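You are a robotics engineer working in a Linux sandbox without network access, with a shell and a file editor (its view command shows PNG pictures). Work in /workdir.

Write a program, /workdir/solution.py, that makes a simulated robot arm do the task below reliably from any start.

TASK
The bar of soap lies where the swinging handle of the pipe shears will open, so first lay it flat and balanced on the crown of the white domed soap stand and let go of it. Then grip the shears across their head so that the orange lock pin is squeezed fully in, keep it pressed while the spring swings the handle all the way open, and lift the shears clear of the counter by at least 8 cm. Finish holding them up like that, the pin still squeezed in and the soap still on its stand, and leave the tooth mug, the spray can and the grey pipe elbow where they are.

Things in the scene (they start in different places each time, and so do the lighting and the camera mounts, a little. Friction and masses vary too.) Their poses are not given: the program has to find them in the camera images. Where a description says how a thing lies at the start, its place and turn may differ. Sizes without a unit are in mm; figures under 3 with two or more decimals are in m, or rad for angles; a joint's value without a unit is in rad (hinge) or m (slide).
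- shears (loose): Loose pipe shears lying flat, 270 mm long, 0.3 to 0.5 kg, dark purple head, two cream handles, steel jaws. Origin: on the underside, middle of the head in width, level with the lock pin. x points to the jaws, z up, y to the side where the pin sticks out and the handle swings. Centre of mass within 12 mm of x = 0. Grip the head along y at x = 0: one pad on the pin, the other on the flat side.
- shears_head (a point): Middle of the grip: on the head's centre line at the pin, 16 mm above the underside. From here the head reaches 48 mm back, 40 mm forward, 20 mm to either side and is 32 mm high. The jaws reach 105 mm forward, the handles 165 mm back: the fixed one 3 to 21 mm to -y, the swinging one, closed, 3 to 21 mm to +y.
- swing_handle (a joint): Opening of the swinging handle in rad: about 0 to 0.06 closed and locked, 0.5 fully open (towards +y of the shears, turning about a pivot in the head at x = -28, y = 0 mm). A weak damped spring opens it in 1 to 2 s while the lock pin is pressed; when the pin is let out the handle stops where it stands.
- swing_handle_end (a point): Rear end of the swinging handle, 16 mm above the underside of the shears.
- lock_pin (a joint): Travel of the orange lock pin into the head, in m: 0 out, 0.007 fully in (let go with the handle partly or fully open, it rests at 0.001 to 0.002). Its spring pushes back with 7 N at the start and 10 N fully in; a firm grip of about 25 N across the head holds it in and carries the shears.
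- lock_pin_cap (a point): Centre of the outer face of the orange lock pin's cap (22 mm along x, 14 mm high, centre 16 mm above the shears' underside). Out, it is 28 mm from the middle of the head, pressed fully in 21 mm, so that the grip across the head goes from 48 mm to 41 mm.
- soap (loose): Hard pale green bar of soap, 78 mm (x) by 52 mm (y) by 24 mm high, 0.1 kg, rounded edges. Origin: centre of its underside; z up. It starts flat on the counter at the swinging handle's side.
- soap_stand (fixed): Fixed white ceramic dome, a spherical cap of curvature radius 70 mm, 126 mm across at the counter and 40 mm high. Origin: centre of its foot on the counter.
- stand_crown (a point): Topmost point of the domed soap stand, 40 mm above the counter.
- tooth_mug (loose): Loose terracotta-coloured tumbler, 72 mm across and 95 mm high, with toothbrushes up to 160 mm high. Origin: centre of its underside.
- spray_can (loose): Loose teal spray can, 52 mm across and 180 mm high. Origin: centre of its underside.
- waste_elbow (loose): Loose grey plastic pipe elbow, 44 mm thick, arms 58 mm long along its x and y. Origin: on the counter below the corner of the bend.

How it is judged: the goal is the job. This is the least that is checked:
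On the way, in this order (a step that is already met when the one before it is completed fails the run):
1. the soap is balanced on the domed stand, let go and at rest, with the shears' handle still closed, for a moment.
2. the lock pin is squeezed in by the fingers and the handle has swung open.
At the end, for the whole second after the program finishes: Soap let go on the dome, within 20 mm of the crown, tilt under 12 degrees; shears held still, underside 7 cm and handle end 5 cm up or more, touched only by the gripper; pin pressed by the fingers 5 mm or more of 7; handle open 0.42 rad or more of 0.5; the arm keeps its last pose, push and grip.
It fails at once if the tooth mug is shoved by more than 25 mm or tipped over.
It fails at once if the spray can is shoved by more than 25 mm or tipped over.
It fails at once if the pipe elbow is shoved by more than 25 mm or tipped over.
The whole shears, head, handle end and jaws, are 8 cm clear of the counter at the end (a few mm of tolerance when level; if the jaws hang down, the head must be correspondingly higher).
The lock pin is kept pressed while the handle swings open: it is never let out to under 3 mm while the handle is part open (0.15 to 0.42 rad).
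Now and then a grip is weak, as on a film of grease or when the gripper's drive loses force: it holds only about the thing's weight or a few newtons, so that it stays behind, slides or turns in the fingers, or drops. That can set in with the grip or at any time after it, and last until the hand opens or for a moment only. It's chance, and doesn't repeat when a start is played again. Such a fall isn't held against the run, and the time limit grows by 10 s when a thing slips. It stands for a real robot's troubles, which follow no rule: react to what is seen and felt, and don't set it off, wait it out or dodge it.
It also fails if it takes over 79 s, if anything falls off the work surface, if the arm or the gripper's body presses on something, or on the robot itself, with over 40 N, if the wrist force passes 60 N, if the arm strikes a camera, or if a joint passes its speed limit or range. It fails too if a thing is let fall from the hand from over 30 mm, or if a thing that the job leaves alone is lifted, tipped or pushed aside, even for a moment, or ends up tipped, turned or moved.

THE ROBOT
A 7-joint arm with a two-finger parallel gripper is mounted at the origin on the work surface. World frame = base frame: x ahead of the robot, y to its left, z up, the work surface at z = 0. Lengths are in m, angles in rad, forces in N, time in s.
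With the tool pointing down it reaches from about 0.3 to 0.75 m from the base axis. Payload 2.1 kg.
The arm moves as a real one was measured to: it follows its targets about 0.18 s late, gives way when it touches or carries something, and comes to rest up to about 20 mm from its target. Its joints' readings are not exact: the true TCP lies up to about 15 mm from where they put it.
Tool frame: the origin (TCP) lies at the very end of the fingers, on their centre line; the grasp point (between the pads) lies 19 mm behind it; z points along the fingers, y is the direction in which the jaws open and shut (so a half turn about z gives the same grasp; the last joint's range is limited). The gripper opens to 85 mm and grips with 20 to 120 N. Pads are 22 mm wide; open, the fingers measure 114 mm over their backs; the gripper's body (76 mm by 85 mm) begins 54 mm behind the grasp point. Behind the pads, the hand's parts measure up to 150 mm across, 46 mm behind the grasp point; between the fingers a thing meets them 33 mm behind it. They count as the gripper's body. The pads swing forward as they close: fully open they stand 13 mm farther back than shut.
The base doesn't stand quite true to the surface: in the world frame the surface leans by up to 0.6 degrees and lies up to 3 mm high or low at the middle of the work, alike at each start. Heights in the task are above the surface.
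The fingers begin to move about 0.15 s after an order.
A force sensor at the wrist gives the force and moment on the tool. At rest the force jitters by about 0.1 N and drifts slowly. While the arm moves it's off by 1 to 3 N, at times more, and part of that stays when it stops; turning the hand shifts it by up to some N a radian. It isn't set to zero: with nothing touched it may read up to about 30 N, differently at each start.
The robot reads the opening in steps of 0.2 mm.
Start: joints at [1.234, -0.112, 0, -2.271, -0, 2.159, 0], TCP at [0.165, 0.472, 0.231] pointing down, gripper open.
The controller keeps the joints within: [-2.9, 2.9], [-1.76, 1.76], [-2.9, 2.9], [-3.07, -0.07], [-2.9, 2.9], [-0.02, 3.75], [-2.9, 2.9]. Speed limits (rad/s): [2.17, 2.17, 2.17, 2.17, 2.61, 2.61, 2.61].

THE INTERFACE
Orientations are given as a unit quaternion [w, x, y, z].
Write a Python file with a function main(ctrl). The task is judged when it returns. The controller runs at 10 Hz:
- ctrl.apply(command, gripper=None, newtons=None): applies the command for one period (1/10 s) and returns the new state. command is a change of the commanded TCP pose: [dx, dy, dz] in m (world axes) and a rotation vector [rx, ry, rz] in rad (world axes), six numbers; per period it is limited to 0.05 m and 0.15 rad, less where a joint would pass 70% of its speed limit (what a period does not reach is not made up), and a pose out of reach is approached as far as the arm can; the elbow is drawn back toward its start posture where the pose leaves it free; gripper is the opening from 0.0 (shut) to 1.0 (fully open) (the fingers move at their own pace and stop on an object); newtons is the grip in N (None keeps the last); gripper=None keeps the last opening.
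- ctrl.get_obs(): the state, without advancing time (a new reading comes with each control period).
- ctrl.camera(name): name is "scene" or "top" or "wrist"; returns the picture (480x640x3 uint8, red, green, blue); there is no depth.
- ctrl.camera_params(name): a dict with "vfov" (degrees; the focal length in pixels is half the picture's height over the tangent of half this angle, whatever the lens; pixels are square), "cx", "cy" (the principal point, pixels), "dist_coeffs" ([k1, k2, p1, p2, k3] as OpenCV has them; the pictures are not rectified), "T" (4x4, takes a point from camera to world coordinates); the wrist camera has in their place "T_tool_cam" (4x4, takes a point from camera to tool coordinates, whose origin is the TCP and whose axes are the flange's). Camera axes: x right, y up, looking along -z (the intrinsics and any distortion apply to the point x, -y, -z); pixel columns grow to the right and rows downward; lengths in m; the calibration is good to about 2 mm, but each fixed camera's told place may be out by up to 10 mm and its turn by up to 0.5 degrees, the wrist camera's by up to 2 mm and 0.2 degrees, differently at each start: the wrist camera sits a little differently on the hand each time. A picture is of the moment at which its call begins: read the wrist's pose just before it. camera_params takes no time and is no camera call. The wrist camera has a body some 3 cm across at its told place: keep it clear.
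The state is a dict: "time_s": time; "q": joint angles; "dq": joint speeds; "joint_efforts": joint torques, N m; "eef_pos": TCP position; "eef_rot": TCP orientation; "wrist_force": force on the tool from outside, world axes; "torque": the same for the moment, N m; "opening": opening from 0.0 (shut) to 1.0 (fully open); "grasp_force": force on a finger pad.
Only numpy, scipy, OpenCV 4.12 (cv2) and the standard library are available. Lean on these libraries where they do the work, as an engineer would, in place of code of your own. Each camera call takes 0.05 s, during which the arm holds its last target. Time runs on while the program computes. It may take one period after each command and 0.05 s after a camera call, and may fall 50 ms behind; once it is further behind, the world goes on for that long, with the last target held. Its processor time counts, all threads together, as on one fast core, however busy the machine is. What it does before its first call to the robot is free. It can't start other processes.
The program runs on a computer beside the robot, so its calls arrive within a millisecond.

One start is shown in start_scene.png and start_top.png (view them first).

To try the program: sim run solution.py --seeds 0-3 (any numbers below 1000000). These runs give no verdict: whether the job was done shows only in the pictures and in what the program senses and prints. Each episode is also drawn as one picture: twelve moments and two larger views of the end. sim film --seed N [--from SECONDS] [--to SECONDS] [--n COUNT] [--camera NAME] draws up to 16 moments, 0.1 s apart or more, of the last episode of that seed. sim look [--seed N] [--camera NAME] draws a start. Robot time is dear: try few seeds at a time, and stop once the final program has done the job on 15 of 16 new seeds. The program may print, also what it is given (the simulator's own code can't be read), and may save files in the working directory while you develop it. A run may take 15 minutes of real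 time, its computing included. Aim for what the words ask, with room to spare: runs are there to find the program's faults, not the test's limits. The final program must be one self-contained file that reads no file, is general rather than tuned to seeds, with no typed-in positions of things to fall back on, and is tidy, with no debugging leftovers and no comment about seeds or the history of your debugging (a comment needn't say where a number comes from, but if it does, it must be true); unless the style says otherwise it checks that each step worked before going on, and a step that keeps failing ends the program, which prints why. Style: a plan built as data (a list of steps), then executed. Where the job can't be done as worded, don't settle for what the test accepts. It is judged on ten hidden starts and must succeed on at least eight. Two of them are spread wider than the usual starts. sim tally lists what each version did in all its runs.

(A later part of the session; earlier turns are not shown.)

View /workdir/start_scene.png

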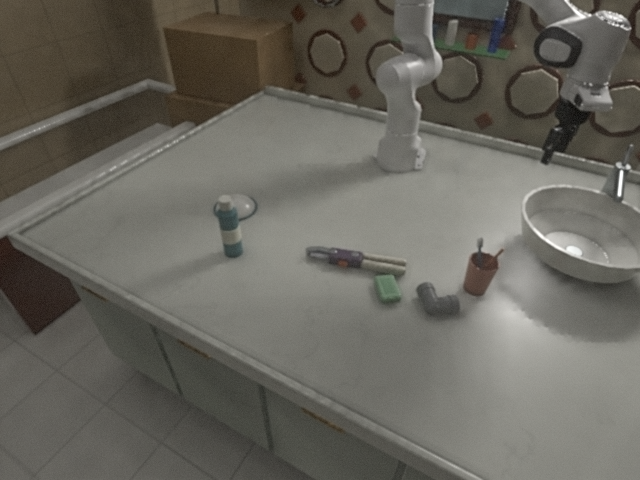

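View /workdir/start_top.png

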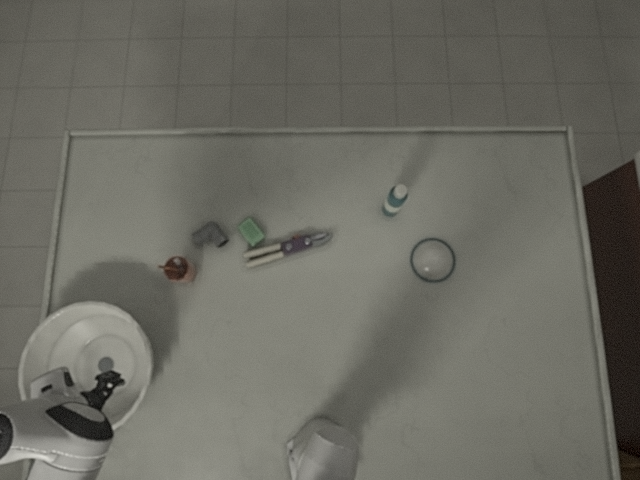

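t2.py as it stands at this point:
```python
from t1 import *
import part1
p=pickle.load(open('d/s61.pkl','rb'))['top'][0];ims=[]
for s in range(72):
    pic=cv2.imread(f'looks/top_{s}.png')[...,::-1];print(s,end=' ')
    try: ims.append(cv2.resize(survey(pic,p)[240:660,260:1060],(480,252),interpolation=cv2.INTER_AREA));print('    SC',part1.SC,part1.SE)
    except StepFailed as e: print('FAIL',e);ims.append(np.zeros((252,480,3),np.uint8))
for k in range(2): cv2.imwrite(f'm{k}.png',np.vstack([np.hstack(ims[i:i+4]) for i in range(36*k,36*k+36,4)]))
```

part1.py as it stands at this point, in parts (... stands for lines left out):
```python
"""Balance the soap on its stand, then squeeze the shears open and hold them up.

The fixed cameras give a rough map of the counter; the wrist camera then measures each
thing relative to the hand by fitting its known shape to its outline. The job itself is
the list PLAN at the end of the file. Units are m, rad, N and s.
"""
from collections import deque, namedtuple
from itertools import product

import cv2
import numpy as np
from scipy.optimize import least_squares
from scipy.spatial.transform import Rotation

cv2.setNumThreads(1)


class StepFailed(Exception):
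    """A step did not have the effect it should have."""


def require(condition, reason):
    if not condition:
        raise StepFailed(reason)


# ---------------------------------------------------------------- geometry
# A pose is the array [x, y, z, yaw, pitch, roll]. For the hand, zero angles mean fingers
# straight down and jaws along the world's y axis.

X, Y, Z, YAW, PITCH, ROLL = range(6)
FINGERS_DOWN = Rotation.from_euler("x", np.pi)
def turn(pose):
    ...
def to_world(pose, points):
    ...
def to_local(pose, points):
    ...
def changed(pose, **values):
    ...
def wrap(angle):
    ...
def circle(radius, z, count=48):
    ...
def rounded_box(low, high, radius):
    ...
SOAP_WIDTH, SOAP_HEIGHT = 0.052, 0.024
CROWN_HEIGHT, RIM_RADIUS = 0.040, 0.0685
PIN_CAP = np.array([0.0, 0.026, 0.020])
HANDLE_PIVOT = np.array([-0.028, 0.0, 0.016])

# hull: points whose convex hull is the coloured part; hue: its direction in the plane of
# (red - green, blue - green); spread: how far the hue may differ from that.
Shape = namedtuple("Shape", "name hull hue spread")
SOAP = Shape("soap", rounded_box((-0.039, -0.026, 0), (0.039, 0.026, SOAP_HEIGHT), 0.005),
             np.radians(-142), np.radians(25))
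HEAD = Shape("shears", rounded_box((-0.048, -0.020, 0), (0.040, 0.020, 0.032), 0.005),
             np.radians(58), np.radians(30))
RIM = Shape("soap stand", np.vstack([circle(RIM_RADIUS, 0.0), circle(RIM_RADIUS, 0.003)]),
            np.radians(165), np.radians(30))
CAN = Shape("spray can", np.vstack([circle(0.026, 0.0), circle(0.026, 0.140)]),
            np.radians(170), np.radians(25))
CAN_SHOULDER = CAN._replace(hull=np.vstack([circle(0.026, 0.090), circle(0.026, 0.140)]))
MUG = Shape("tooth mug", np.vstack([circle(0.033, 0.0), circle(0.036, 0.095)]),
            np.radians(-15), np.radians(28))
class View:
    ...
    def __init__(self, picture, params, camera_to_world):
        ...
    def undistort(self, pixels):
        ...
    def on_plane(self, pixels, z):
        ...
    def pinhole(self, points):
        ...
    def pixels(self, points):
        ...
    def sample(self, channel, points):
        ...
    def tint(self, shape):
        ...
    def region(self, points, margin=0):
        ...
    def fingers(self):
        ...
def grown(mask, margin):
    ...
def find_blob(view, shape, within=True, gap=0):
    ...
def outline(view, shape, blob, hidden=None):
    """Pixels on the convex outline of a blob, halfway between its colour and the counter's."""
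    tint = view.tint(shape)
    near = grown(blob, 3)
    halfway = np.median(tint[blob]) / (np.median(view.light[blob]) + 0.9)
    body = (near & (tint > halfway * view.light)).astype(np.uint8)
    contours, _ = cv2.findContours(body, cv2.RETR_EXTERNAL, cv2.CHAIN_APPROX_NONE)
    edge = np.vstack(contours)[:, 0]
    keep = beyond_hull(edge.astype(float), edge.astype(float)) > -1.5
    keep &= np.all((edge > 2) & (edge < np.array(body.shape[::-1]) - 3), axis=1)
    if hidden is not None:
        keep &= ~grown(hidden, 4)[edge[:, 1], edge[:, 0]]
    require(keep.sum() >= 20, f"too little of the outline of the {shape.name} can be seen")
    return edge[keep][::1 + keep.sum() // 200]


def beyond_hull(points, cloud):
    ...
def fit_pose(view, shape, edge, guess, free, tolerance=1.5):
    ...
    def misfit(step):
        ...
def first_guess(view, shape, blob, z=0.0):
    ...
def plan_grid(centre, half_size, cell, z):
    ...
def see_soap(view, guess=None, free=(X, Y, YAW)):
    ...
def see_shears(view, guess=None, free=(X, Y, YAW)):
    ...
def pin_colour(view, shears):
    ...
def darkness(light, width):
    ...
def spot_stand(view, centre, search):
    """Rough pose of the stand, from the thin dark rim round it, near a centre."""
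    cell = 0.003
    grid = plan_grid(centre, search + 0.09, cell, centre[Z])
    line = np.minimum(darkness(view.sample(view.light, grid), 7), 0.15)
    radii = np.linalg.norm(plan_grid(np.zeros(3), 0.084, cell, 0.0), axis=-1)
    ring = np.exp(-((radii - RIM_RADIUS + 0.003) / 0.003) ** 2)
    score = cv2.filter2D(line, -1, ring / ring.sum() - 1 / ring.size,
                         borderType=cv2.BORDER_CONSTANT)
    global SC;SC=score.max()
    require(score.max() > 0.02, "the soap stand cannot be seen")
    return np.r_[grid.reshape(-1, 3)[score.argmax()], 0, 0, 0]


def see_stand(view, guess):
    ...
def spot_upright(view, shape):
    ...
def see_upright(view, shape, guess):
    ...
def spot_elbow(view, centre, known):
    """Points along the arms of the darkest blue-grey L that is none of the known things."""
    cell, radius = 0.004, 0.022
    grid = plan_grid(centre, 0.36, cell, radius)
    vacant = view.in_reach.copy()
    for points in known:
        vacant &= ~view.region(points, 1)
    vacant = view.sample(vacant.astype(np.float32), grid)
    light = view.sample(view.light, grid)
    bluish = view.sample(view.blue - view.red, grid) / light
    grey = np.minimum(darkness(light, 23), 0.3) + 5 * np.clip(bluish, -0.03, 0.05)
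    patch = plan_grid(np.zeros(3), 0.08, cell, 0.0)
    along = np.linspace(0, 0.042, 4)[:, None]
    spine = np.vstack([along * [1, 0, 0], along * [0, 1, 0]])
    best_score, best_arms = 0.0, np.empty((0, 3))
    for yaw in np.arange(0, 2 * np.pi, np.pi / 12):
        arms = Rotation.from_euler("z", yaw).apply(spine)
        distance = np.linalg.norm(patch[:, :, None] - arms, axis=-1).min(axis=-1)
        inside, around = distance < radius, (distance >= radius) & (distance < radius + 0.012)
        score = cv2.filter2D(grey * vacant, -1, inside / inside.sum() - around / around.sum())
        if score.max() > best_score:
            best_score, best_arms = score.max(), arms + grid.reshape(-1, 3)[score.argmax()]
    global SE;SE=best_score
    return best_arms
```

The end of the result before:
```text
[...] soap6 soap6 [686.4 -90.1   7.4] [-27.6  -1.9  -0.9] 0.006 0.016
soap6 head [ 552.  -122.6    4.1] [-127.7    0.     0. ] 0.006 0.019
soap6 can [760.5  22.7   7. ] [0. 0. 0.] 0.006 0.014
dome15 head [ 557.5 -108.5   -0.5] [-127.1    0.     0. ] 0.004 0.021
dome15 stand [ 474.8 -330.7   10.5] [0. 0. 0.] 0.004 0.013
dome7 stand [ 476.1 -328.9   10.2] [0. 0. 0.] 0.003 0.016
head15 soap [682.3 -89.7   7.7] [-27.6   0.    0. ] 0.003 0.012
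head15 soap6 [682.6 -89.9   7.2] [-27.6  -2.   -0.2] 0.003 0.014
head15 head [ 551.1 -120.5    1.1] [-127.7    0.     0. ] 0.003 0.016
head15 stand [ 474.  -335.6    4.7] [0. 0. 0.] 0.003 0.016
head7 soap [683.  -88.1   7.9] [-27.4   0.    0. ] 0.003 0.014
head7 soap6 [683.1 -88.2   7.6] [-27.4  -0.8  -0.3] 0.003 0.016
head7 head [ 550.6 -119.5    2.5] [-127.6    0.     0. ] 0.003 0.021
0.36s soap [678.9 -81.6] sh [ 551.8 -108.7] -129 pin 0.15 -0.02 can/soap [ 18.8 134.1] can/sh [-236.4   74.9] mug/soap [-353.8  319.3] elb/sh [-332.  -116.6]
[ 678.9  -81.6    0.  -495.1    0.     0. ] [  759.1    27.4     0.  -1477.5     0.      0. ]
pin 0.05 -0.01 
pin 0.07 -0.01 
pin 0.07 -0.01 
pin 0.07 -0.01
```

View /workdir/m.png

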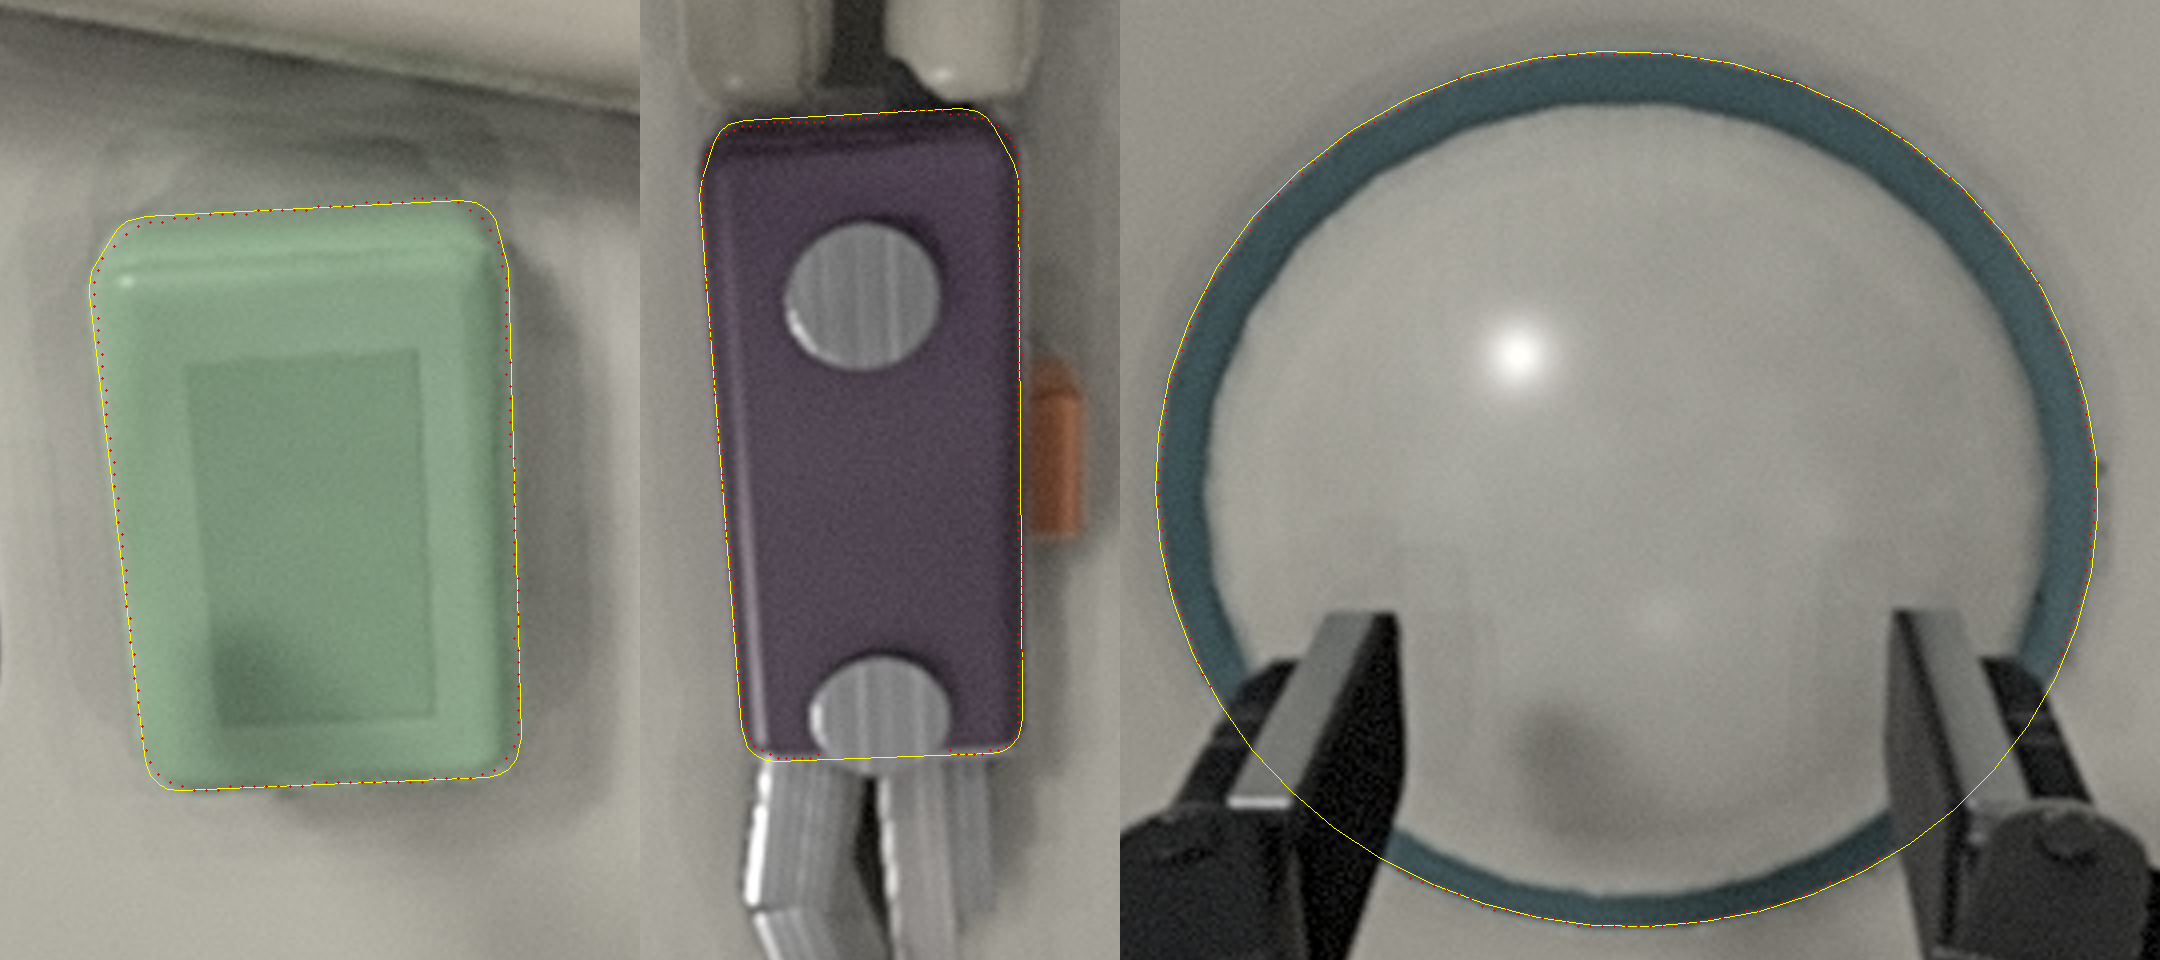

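```bash
cd /workdir; python3 - <<'E'
s=open('part1.py').read()
s=s.replace("    global SC;SC=score.max()\n","").replace("    global SE;SE=best_score\n","")
s=s.replace("""    halfway = np.median(tint[blob]) / (np.median(view.light[blob]) + 0.9)
    body = (near & (tint > halfway * view.light)).astype(np.uint8)
""","""    light = np.median(view.light[blob])
    halfway = np.median(tint[blob]) / (light + 0.9)
    body = (near & (tint > halfway * np.maximum(view.light, 0.8 * light))).astype(np.uint8)
""").replace("SOAP_HEIGHT), 0.005)","SOAP_HEIGHT), 0.006)")
s=s.replace('''def require(condition, reason):
    if not condition:
        raise StepFailed(reason)
''','''class GripLost(StepFailed):
    """The thing is no longer held as it should be, and has to be picked up anew."""


def require(condition, reason, failure=StepFailed):
    if not condition:
        raise failure(reason)
''')
s=s.replace("from itertools import product","from contextlib import suppress\nfrom itertools import product")
open('part1.py','w').write(s)
E
sed -i 's/;print(.    SC.,part1.SC,part1.SE)//' t2.py
cat > part2.py <<'E'


def see_handle(view, shears):
    return 0.5


# ---------------------------------------------------------------- the arm

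FULL_OPENING = 0.085
PERIOD = 0.1


class Arm:
    """Smooth moves, with an integral trim that works off the arm's sag and joint friction."""

    def __init__(self, ctrl):
        self.ctrl = ctrl
        self.state = ctrl.get_obs()
        self.target = np.zeros(6)
        self.target = self.pose()
        self.sent = self.target.copy()
        self.trim = np.zeros(6)
        self.recent = deque([self.target] * 3, maxlen=3)
        self.jaws = (None, None)

    def rotation(self):
        return Rotation.from_quat(self.state["eef_rot"], scalar_first=True)

    def pose(self):
        angles = (self.rotation() * FINGERS_DOWN.inv()).as_euler("ZYX")
        angles[0] = self.target[YAW] + wrap(angles[0] - self.target[YAW])
        return np.r_[self.state["eef_pos"], angles]

    def width(self):
        return self.state["opening"] * FULL_OPENING

    def force(self):
        return np.array(self.state["wrist_force"])

    def view(self, camera="wrist"):
        self.state = self.ctrl.get_obs()
        params = self.ctrl.camera_params(camera)
        if camera != "wrist":
            return View(self.ctrl.camera(camera), params, np.asarray(params["T"]))
        tool = np.eye(4)
        tool[:3, :3], tool[:3, 3] = self.rotation().as_matrix(), self.state["eef_pos"]
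        return View(self.ctrl.camera(camera), params, tool @ params["T_tool_cam"])

    def tick(self, target=None, gain=0.0):
        """One control period. The trim compares the pose with the targets of 0.2 s ago."""
        expected = np.average(self.recent, axis=0, weights=(1, 2, 1))
        limit = np.repeat([0.04, 0.08], 3)
        self.trim = np.clip(self.trim + gain * (expected - self.pose()), -limit, limit)
        self.recent.append(self.target)
        if target is not None:
            self.target = target
        goal = self.target + self.trim
        swing = (turn(goal) * turn(self.sent).inv()).as_rotvec()
        self.state = self.ctrl.apply(np.r_[goal[:3] - self.sent[:3], swing], *self.jaws)
        self.sent = goal

    def wait(self, seconds, watch=lambda: None):
        for _ in range(round(seconds / PERIOD)):
            self.tick()
            watch()

    def halt(self):
        self.target = self.pose()
        self.recent.extend([self.target] * 3)
        self.tick()

    def glide(self, goal, speed, max_force, watch=lambda: None, settle=None):
        """Move in a straight line and, if a tolerance is given, settle within it.

        Returns False if the hand met more than max_force and stopped there."""
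        start, rest_force = self.target, self.force()
        seconds = max(np.linalg.norm(goal[:3] - start[:3]) / speed,
                      np.linalg.norm(goal[3:] - start[3:]) / 0.85)
        shares = np.linspace(0, 1, int(np.ceil(seconds / PERIOD)) + 4)[1:]
        gain = 0.3 if speed < 0.1 else 0.1
        schedule = [(start + s * s * (3 - 2 * s) * (goal - start), gain) for s in shares]
        schedule += [(goal, 0.35)] * (20 if settle else 0)
        for count, (target, gain) in enumerate(schedule):
            self.tick(target, gain)
            if np.linalg.norm(self.force() - rest_force) > max_force:
                self.halt()
                return False
            watch()
            if count >= len(shares) + 2:
                error = goal - self.pose()
                if np.linalg.norm(error[:3]) < settle and np.abs(error[3:]).max() < 0.02:
                    break
        return True

    def move(self, goal, speed=0.3, **options):
        require(self.glide(goal, speed, 22.0, **options), "the hand ran into something")
        if options.get("settle"):
            require(np.linalg.norm((goal - self.pose())[:3]) < 0.01,
                    "the arm cannot reach its target")

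    def set_jaws(self, width, newtons=None):
        self.jaws = (width / FULL_OPENING, newtons)

    def wait_for_jaws(self):
        self.wait(0.3)
        for _ in range(15):
            before = self.width()
            self.tick()
            if abs(self.width() - before) < 0.0003:
                break


# ---------------------------------------------------------------- keeping clear

TRAVEL_HEIGHT = 0.23
WRIST_REACH, LAST_JOINT_RANGE = 0.69, 2.7

# cylinders: rows of (x, y, radius, top); margin: the clearance that is wished for.
Obstacle = namedtuple("Obstacle", "name cylinders margin")


def hand_points(width):
    """Points on the outside of the hand, in its own frame (z up along the hand)."""
    half = width / 2

    def box(x, y, z):
        edge = np.linspace(-1, 1, 5)
        return [(a * x, b * y, z) for a in edge for b in edge if max(abs(a), abs(b)) == 1]

    sections = [(0.011, half + 0.0145, 0.003), (0.011, half + 0.0145, 0.020),
                (0.014, half + 0.0145, 0.040), (0.014, half + 0.0325, 0.056),
                (0.014, half + 0.0335, 0.072), (0.014, 0.069, 0.090), (0.014, 0.069, 0.118),
                (0.020, half + 0.016, 0.056), (0.038, 0.043, 0.073), (0.038, 0.043, 0.110)]
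    return np.vstack([box(*section) for section in sections]
                     + [circle(0.046, z, 16) for z in (0.140, 0.170)]
                     + [circle(0.060, z, 20) for z in (0.182, 0.220)]
                     + [circle(0.035, z, 12) + [0.042, -0.042, 0] for z in (0.182, 0.220)]
                     + [circle(0.020, z, 12) + [-0.078, 0.006, 0] for z in (0.122, 0.160)])


def wrist_centre(hand):
    """Where the arm's sixth joint is: behind the hand and offset towards the base."""
    up = turn(hand).apply([0, 0, 1])
    top = hand[:3] + 0.28 * up
    inward = -top * [1, 1, 0]
    inward -= up * (inward @ up)
    return top + 0.088 * inward / np.linalg.norm(inward)


def clearances(hand, points, obstacles):
    """Distance from the hand and wrist to each obstacle. Raising the hand never lessens it."""
    points = np.vstack([to_world(hand, points), wrist_centre(hand) + circle(0.07, -0.06, 12)])
    gaps = []
    for obstacle in obstacles:
        x, y, radius, top = obstacle.cylinders.T[:, :, None]
        beside, above = np.hypot(points[:, X] - x, points[:, Y] - y) - radius, points[:, Z] - top
        gaps.append(np.where(above < 0, beside, np.hypot(np.maximum(beside, 0), above)).min())
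    return np.array(gaps)


def risk(hand, points, obstacles):
    """A cost for coming down to this pose from above: too close, or too far out."""
    margins = np.array([obstacle.margin for obstacle in obstacles])
    short = np.maximum(margins - clearances(hand, points, obstacles), 0)
    stretch = np.linalg.norm(wrist_centre(changed(hand, z=TRAVEL_HEIGHT)) - [0, 0, 0.333])
    return np.sum((short / 0.005) ** 2) + (max(stretch - WRIST_REACH, 0) / 0.005) ** 2


def hand_yaw(thing, yaw):
    """The yaw, give or take whole turns, that keeps the last joint nearest its middle."""
    bearing = np.arctan2(thing[Y], thing[X])
    return bearing + wrap(yaw - bearing)


# How to take hold of a thing. point: where the pads' centre line passes, in its frame;
# tips: height of the fingertips over its underside; the rest are choices, best first.
Hold = namedtuple("Hold", "point tips half_turns slides widths")
SOAP_HOLD = Hold((0, 0, 0.012), 0.0035, (0, 1), (0, 0.007, -0.007, 0.014, -0.014), (0.070, 0.063))
SHEARS_HOLD = Hold((0, 0.004, 0.016), 0.005, (0,), (0,), (0.066, 0.059))
Grasp = namedtuple("Grasp", "hold half_turn slide width pitch")


def grasp_pose(thing, grasp):
    hold, pitch = grasp.hold, grasp.pitch
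    point = to_world(changed(thing, pitch=0, roll=0), np.add(hold.point, [grasp.slide, 0, 0]))
    hand = np.r_[point, hand_yaw(thing, thing[YAW] + grasp.half_turn * np.pi), pitch, 0]
    depth = (hold.point[Z] - hold.tips - 0.011 * abs(np.sin(pitch))) / np.cos(pitch)
    hand[:3] = to_world(hand, [0, 0, -depth - 0.003])  # the part-open pads stand back a little
    return hand


def choose_grasp(thing, hold, obstacles):
    """The plainest grasp that keeps the hand clear, leaning it along the pads if need be."""
    points = {width: hand_points(width) for width in hold.widths}
    best_cost, best = np.inf, None
    for pitch, half_turn, slide, width in product(
            np.radians([0, 10, -10, 20, -20, 30, -30]), hold.half_turns, hold.slides, hold.widths):
        grasp = Grasp(hold, half_turn, slide, width, pitch)
        hand = grasp_pose(thing, grasp)
        twist = abs(hand[YAW] - np.arctan2(thing[Y], thing[X]))
        cost = (pitch / 0.3) ** 2 + (slide / 0.012) ** 2 + 80 * (hold.widths[0] - width) + twist
        if twist < LAST_JOINT_RANGE and cost < best_cost:
            cost += risk(hand, points[width], obstacles)
            if cost < best_cost:
                best_cost, best = cost, grasp
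    require(best is not None, "the wrist cannot turn far enough for the grip")
    gaps = clearances(grasp_pose(thing, best), points[best.width], obstacles)
    require(gaps.min() > -0.005, f"the {obstacles[gaps.argmin()].name} leaves the hand no room")
    print(f"  leaning {np.degrees(best.pitch):.0f} degrees, {1000 * gaps.min():.0f} mm clear "
          f"of the {obstacles[gaps.argmin()].name}")
    return best


def choose_route(start, goal, points, obstacles):
    """Waypoints to the goal: low, so that a slip is a short fall, unless things are in the way."""
    margins = np.array([obstacle.margin for obstacle in obstacles]) + 0.015
    at_ends = np.minimum(clearances(start, points, obstacles), clearances(goal, points, obstacles))
    needed = np.minimum(margins, at_ends - 0.002)
    routes = [[goal]]
    for inward, share in product((0.08, 0.16), (0.5, 0.0)):
        via = start + share * (goal - start)
        via[:2] *= 1 - inward / np.linalg.norm(via[:2])
        if np.linalg.norm(via[:2]) > 0.38:
            routes.append([via, goal])
    for route in routes:
        poses = np.vstack([np.linspace(a, b, 25) for a, b in zip([start] + route, route)])
        if all(np.all(clearances(pose, points, obstacles) > needed) for pose in poses):
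            return route
    return [changed(start, z=TRAVEL_HEIGHT), changed(goal, z=TRAVEL_HEIGHT), goal]


# ---------------------------------------------------------------- the steps

SOAP_NEWTONS, SHEARS_NEWTONS = 35.0, 70.0
CARRY_HEIGHT = 0.065
LIFT_HEIGHT = 0.115
SQUEEZED_WIDTH = 0.041
LEVEL = (X, Y, Z, YAW)
TILTING = (X, Y, Z, YAW, PITCH)


class Job:
    """What is known of the scene, and the steps that act on it."""

    def __init__(self, ctrl):
        self.arm = Arm(ctrl)
        self.soap = self.shears = self.stand = self.can = self.mug = self.elbow = None
        self.counter = None  # height of the counter as the wrist camera finds it
        self.grasp = None
        self.held = None  # pose of the held thing relative to the hand

    # -- helpers

    def obstacles(self, *leave_out):
        def stack(places, *sizes):
            return np.array([[place[X], place[Y], radius, self.counter + top]
                             for place in places for radius, top in sizes])

        spine = to_world(self.shears, [[x, 0, 0] for x in np.linspace(-0.15, 0.09, 17)])
        every = [Obstacle(CAN.name, stack([self.can], (0.026, 0.150), (0.019, 0.180)), 0.025),
                 Obstacle(MUG.name, stack([self.mug], (0.037, 0.095), (0.052, 0.160)), 0.020),
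                 Obstacle("pipe elbow", stack(self.elbow, (0.024, 0.048)), 0.014),
                 Obstacle(HEAD.name, stack(spine, (0.023, 0.032)), 0.008),
                 Obstacle(RIM.name, stack([self.stand], (0.065, 0.018), (0.05, 0.04)), 0.008)]
        return [o for o in every if o.name not in leave_out and len(o.cylinders)]

    def rise(self):
        if self.arm.target[Z] < TRAVEL_HEIGHT - 0.005:
            self.arm.move(changed(self.arm.target, z=TRAVEL_HEIGHT), 0.22)

    def overlook(self, thing, yaw):
        """The wrist camera's view of a thing and its neighbours from high above."""
        self.rise()
        place = thing[:2] * min(1, 0.67 / np.linalg.norm(thing[:2]))
        self.arm.move(np.r_[place, TRAVEL_HEIGHT, yaw, 0, 0])
        self.arm.wait(0.5)
        return self.arm.view()

    def update_bystanders(self, view):
        for attribute, shape in (("can", CAN), ("mug", MUG)):
            known = getattr(self, attribute)
            column, row = view.pixels(known[None, :3])[0]
            if 50 < column < 590 and 40 < row < 340:
                with suppress(StepFailed):
                    seen = see_upright(view, shape, known)
                    if np.linalg.norm(seen - known) < 0.02:
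                        setattr(self, attribute, seen)

    def reach_for(self, thing, see):
        """Bring the open fingers down round a thing, measuring it again on the way."""
        arm = self.arm
        arm.set_jaws(self.grasp.width)
        hand = grasp_pose(thing, self.grasp)
        arm.move(changed(hand, z=TRAVEL_HEIGHT))
        for height in (0.042, 0.042, 0.042):
            arm.move(hand + [0, 0, height, 0, 0, 0], 0.16, settle=0.002)
            thing = see(arm.view(), thing, LEVEL)
            hand = grasp_pose(thing, self.grasp)
            if np.linalg.norm((hand - arm.pose())[:2]) < 0.004:
                break
        if not arm.glide(hand, 0.04, 7.0, settle=0.0015):
            require(arm.pose()[Z] < hand[Z] + 0.005, "a finger came down on something")
            arm.move(arm.target + [0, 0, 0.002, 0, 0, 0], 0.02, settle=0.0015)
        return thing

    def in_hand(self, thing):
        """A thing's pose relative to the hand; it lies between the pads, so only pitch counts."""
        hand = self.arm.pose()
        return np.r_[to_local(hand, thing[:3]), 0, thing[PITCH] - hand[PITCH], 0]

    def held_pose(self):
        hand = self.arm.pose()
        return np.r_[to_world(hand, self.held[:3]), hand[YAW], hand[PITCH] + self.held[PITCH],
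                     hand[ROLL]]

    # -- the soap

    def survey(self):
        view = self.arm.view("top")
        self.soap, self.shears = see_soap(view), see_shears(view)
        self.stand = spot_stand(view, np.array([0.55, 0.0, 0.0]), 0.45)
        self.can, self.mug = spot_upright(view, CAN_SHOULDER), spot_upright(view, MUG)
        known = [to_world(pose, hull) for pose, hull in (
            (self.soap, SOAP.hull), (self.stand, RIM.hull), (self.can, CAN.hull),
            (self.mug, MUG.hull),
            (self.shears, rounded_box((-0.165, -0.025, 0), (0.105, 0.025, 0.03), 0.002)))]
        self.elbow = spot_elbow(view, self.soap, known)

    def refine_map(self):
        """Move the rough map to where the wrist camera, and so the hand, finds things."""
        bearing = np.arctan2(self.soap[Y], self.soap[X])
        view = self.overlook(self.soap, bearing + wrap(2 * (self.soap[YAW] - bearing)) / 2)
        soap = see_soap(view, None, LEVEL)
        shift = soap[:3] - self.soap[:3]
        require(np.linalg.norm(shift) < 0.06, "the cameras disagree on where the soap is")
        for pose in (self.shears, self.stand, self.can, self.mug, self.elbow):
            pose[..., :3] += shift
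        self.soap, self.counter = soap, soap[Z]
        self.update_bystanders(view)
        with suppress(StepFailed):
            self.shears = see_shears(view, self.shears)

    def grip_soap(self):
        arm = self.arm
        near_stand = np.linalg.norm((self.soap - self.stand)[:2]) < 0.08
        self.grasp = choose_grasp(self.soap, SOAP_HOLD,
                                  self.obstacles(RIM.name if near_stand else None))
        self.soap = self.reach_for(self.soap, see_soap)
        arm.set_jaws(0.0, SOAP_NEWTONS)
        arm.wait_for_jaws()
        self.feel_soap()
        self.held = self.in_hand(changed(self.soap, pitch=0))
        self.held[Y] = 0

    def feel_soap(self):
        require(abs(self.arm.width() - SOAP_WIDTH) < 0.005,
                f"the fingers are {1000 * self.arm.width():.0f} mm apart, not on the soap", GripLost)

    def watch_soap(self):
        """Measure the soap in the hand. Its tilt is taken over only if it has clearly turned."""
        view, expected = self.arm.view(), self.held_pose()
        try:
            soap = see_soap(view, expected, TILTING)
            if abs(soap[PITCH] - expected[PITCH]) < np.radians(4):
                soap = see_soap(view, expected, LEVEL)
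        except StepFailed as failure:
            self.feel_soap()
            raise failure
        self.held = self.in_hand(soap)
        require(np.linalg.norm(self.held[:3]) < 0.04, "the soap is not in the hand", GripLost)
        return view, soap

    def lift_soap(self):
        hand = self.arm.target
        height = max(self.counter + CARRY_HEIGHT - self.soap[Z], 0.025)
        self.arm.move(hand + [0, 0, height, 0, 0, 0], 0.08, watch=self.feel_soap)
        self.arm.wait(0.2, self.feel_soap)
        self.watch_soap()

    def over_crown(self, yaw, gap):
        """The hand's pose that has the soap level, centred and a gap above the crown."""
        hand = np.array([0, 0, 0, yaw, -self.held[PITCH], 0])
        hand[:3] = self.stand[:3] + [0, 0, CROWN_HEIGHT + gap] - to_world(hand, self.held[:3])
        return hand

    def carry_soap(self):
        arm = self.arm
        points = np.vstack([hand_points(SOAP_HOLD.widths[0]), to_world(self.held, SOAP.hull[::4])])
        obstacles = self.obstacles(RIM.name)
        yaws = np.arctan2(self.stand[Y], self.stand[X]) + np.linspace(-1.6, 1.6, 17)
        yaw = min(yaws, key=lambda yaw: risk(self.over_crown(yaw, 0), points, obstacles)
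                  + abs(yaw - arm.target[YAW]))
        goal = self.over_crown(yaw, CARRY_HEIGHT - CROWN_HEIGHT)
        for waypoint in choose_route(arm.target, goal, points, obstacles):
            arm.move(waypoint, 0.2, watch=self.feel_soap)
        arm.wait(0.4, self.feel_soap)

    def offset_from_crown(self):
        view, soap = self.watch_soap()
        self.stand = see_stand(view, self.stand)
        return soap[:3] - self.stand[:3] - [0, 0, CROWN_HEIGHT]

    def set_soap_down(self):
        arm, yaw = self.arm, self.arm.target[YAW]
        self.offset_from_crown()
        for _ in range(3):
            arm.move(self.over_crown(yaw, 0.009), 0.04, watch=self.feel_soap, settle=0.001)
            if np.linalg.norm(self.offset_from_crown()[:2]) < 0.002:
                break
        touched = not arm.glide(self.over_crown(yaw, -0.008), 0.011, 3.0, self.feel_soap, 0.001)
        arm.wait(0.2, self.feel_soap)
        offset = self.offset_from_crown()
        print(f"  offset from the crown {np.round(1000 * offset, 1)} mm")
        require(touched and offset[Z] < 0.005, "the soap was not felt to touch the stand")
        require(np.linalg.norm(offset[:2]) < 0.0035, "the soap is not on the crown")

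    def release_soap(self):
        arm = self.arm
        self.soap = changed(self.held_pose(), pitch=0, roll=0)
        arm.set_jaws(SOAP_HOLD.widths[0])
        arm.wait_for_jaws()
        require(arm.width() > SOAP_WIDTH + 0.008, "the fingers did not open")
        arm.move(arm.target + [0, 0, 0.05, 0, 0, 0], 0.08)

    def check_balance(self):
        """Seen twice, the soap has to be on the crown, level and in the same place."""
        places = []
        for _ in range(2):
            self.arm.wait(0.5)
            view = self.arm.view()
            self.stand = see_stand(view, self.stand)
            soap = see_soap(view, self.soap, range(6))
            places.append(soap[:3] - self.stand[:3] - [0, 0, CROWN_HEIGHT])
        offset, tilt = np.linalg.norm(places[1][:2]), np.degrees(np.hypot(*soap[PITCH:]))
        print(f"  {1000 * offset:.1f} mm from the crown, tilted {tilt:.1f} degrees")
        require(offset < 0.008 and abs(places[1][Z]) < 0.008 and tilt < 9,
                "the soap is not balanced on the crown", GripLost)
        require(np.linalg.norm((places[1] - places[0])[:2]) < 0.0015, "the soap is not at rest")

    def let_go(self, is_held):
        """Open the hand, having first lowered anything that is still in it until it rests."""
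        arm = self.arm
        if is_held:
            arm.glide(changed(arm.target, z=self.counter + 0.002), 0.06, 10.0, settle=0.002)
        arm.set_jaws(self.grasp.width if self.grasp else SOAP_HOLD.widths[0])
        arm.wait_for_jaws()

    def search(self, see):
        """Rough pose of a thing that is no longer where it was, from any camera."""
        self.rise()
        self.arm.wait(0.3)
        for camera in ("wrist", "top", "scene"):
            with suppress(StepFailed):
                return see(self.arm.view(camera), None, LEVEL if camera == "wrist" else (X, Y, YAW))
        raise StepFailed("no camera shows it lying flat")

    def recover_soap(self):
        self.let_go(self.arm.jaws[0] == 0 and self.arm.width() > 0.02)
        rough = self.search(see_soap)
        bearing = np.arctan2(rough[Y], rough[X])
        view = self.overlook(rough, bearing + wrap(2 * (rough[YAW] - bearing)) / 2)
        self.soap = see_soap(view, None, LEVEL)

    # -- the shears

    def find_shears(self):
        view = self.overlook(self.shears, hand_yaw(self.shears, self.shears[YAW]))
        self.shears = see_shears(view, None, LEVEL)
        require(pin_colour(view, self.shears) > 0.05, "the lock pin cannot be seen")
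        self.update_bystanders(view)

    def feel_pin(self):
        width = self.arm.width()
        require(width > SQUEEZED_WIDTH - 0.004, "the shears are not in the hand", GripLost)
        require(width < SQUEEZED_WIDTH + 0.0015,
                f"the pin is not squeezed in (fingers {1000 * width:.1f} mm apart)", GripLost)

    def squeeze_pin(self):
        arm = self.arm
        self.grasp = choose_grasp(self.shears, SHEARS_HOLD, self.obstacles(HEAD.name))
        self.shears = self.reach_for(self.shears, see_shears)
        arm.set_jaws(0.0, SHEARS_NEWTONS)
        arm.wait_for_jaws()
        self.feel_pin()
        self.shears = see_shears(arm.view(), self.shears, TILTING)
        self.held = self.in_hand(self.shears)

    def await_handle(self):
        for _ in range(6):
            self.arm.wait(0.4, self.feel_pin)
            angle = see_handle(self.arm.view(), self.shears)

    def lift_shears(self):
        goal = changed(self.arm.target, z=self.shears[Z] + LIFT_HEIGHT)
        self.arm.move(goal, 0.07, watch=self.feel_pin, settle=0.004)

    def check_hold(self):
        for _ in range(2):
            self.arm.wait(0.4, self.feel_pin)
            view = self.arm.view()
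            shears = see_shears(view, self.held_pose(), TILTING)
            moved = self.in_hand(shears) - self.held
            print("  moved", np.round(moved[:3] * 1000, 1), np.degrees(moved[PITCH]), shears[Z] - self.shears[Z])

    def recover_shears(self):
        self.let_go(self.arm.jaws[0] == 0 and self.arm.width() > 0.015)
        self.shears = self.search(see_shears)


# ---------------------------------------------------------------- the plan
# A step that fails is followed by its `retry`, or by its `regrip` if the hold on the thing
# was lost. Steps marked `spare` are run only when one of those leads to them.

Step = namedtuple("Step", "name action retry regrip spare", defaults=(None, None, False))

PLAN = [
    Step("survey the counter", Job.survey),
    Step("refine the map", Job.refine_map),
    Step("find the soap again", Job.recover_soap, spare=True),
    Step("grip the soap", Job.grip_soap, "find the soap again", "find the soap again"),
    Step("lift the soap", Job.lift_soap, "find the soap again", "find the soap again"),
    Step("carry the soap", Job.carry_soap, None, "find the soap again"),
    Step("set the soap down", Job.set_soap_down, None, "find the soap again"),
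    Step("let go of the soap", Job.release_soap),
    Step("check its balance", Job.check_balance, None, "find the soap again"),
    Step("find the shears again", Job.recover_shears, spare=True),
    Step("look at the shears", Job.find_shears, "find the shears again"),
    Step("squeeze the pin", Job.squeeze_pin, "find the shears again", "find the shears again"),
    Step("let the handle swing", Job.await_handle, None, "find the shears again"),
    Step("lift the shears", Job.lift_shears, None, "find the shears again"),
    Step("check the hold", Job.check_hold, None, "find the shears again"),
]
MAX_FAILURES = 4


def main(ctrl):
    job = Job(ctrl)
    names = [step.name for step in PLAN]
    failures = dict.fromkeys(names, 0)
    index = 0
    while index < len(PLAN):
        step = PLAN[index]
        print(f"{job.arm.state['time_s']:5.1f} s  {step.name}")
        try:
            step.action(job)
        except StepFailed as failure:
            print(f"  failed: {failure}")
            failures[step.name] += 1
            if failures[step.name] == MAX_FAILURES:
                print(f"Giving up: '{step.name}' failed {MAX_FAILURES} times, last because {failure}.")
                return
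            resume = step.regrip if isinstance(failure, GripLost) else step.retry
            index = names.index(resume or step.name)
        else:
            index += 1
            while index < len(PLAN) and PLAN[index].spare:
                index += 1
    print(f"{job.arm.state['time_s']:5.1f} s  done")
E
cat part1.py part2.py > solution.py
cat > dev.py <<'E'
import sys,pickle,time
sys.path.insert(0,'/workdir')
import solution
class Rec:
    def __init__(s,c): s.c=c;s.log=[];s.shots=[]
    def get_obs(s): return s.c.get_obs()
    def camera_params(s,n): return s.c.camera_params(n)
    def apply(s,*a):
        o=s.c.apply(*a);s.log.append((JOB[0].arm.target.copy(),a,o));return o
    def camera(s,n):
        o=s.c.get_obs();p=s.c.camera(n);s.shots.append((n,o,p,sys._getframe(2).f_code.co_name));return p
JOB=[]
init=solution.Job.__init__
def i2(self,c): JOB.append(self);init(self,c)
solution.Job.__init__=i2
def main(ctrl):
    r=Rec(ctrl)
    try:
        solution.main(r)
        for n in ('wrist','scene','top'): r.shots.append((n,ctrl.get_obs(),ctrl.camera(n),'end'))
    finally:
        pickle.dump(dict(log=r.log,shots=r.shots,P={n:ctrl.camera_params(n) for n in ('wrist','scene','top')}),open('/workdir/d/run_%d.pkl'%time.time_ns(),'wb'))
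E
cat > go.sh <<'E'
for s in "$@"; do sim run dev.py --seeds $s; mv d/run_*.pkl d/r$s.pkl; done
E
cat > show.py <<'E'
import pickle,sys,cv2,numpy as np
D=pickle.load(open(f'd/r{sys.argv[1]}.pkl','rb'));ims=[]
for i,(n,o,p,w) in enumerate(D['shots']):
    a=cv2.resize(p[...,::-1],(400,300),interpolation=cv2.INTER_AREA);cv2.putText(a,f"{i} {o['time_s']:.1f} {w}",(4,16),0,.55,(0,255,255),1);ims.append(a)
if len(sys.argv)>2: ims=ims[int(sys.argv[2]):int(sys.argv[3])]
ims+=[0*ims[0]]*(-len(ims)%5)
cv2.imwrite('m.png',np.vstack([np.hstack(ims[i:i+5]) for i in range(0,len(ims),5)]))
E
python3 t2.py | grep -c FAIL; sh go.sh 0; python3 show.py 0
```

View /workdir/m.png

```text
0
seed 0: ran (34.19 s, 0.14 s of it while the program computed)
  peaks (forces smoothed over 0.04 s; joint_speed as a share of its limit): {'wrist_N': 11.3, 'joint_speed': 0.5}
  printed:
      0.0 s  survey the counter
      0.0 s  refine the map
      3.4 s  grip the soap
      leaning 0 degrees, 39 mm clear of the spray can
      7.8 s  lift the soap
      9.2 s  carry the soap
     11.6 s  set the soap down
      offset from the crown [ 1.1 -1.4 -1.9] mm
     15.4 s  let go of the soap
     16.9 s  check its balance
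      2.3 mm from the crown, tilted 1.2 degrees
     18.0 s  look at the shears
     21.9 s  squeeze the pin
      leaning 0 degrees, 119 mm clear of the soap stand
     26.5 s  let the handle swing
     29.2 s  lift the shears
     31.8 s  check the hold
      moved [ 2.1  0.7 -3.4] -5.150871152070993 0.11361243507231589
      moved [ 1.8  0.7 -2.7] -3.681207199413661 0.11427065623805066
     32.6 s  done
seed 0 drawn, picture: /workdir/pics/film_11_0.png
1 run
```

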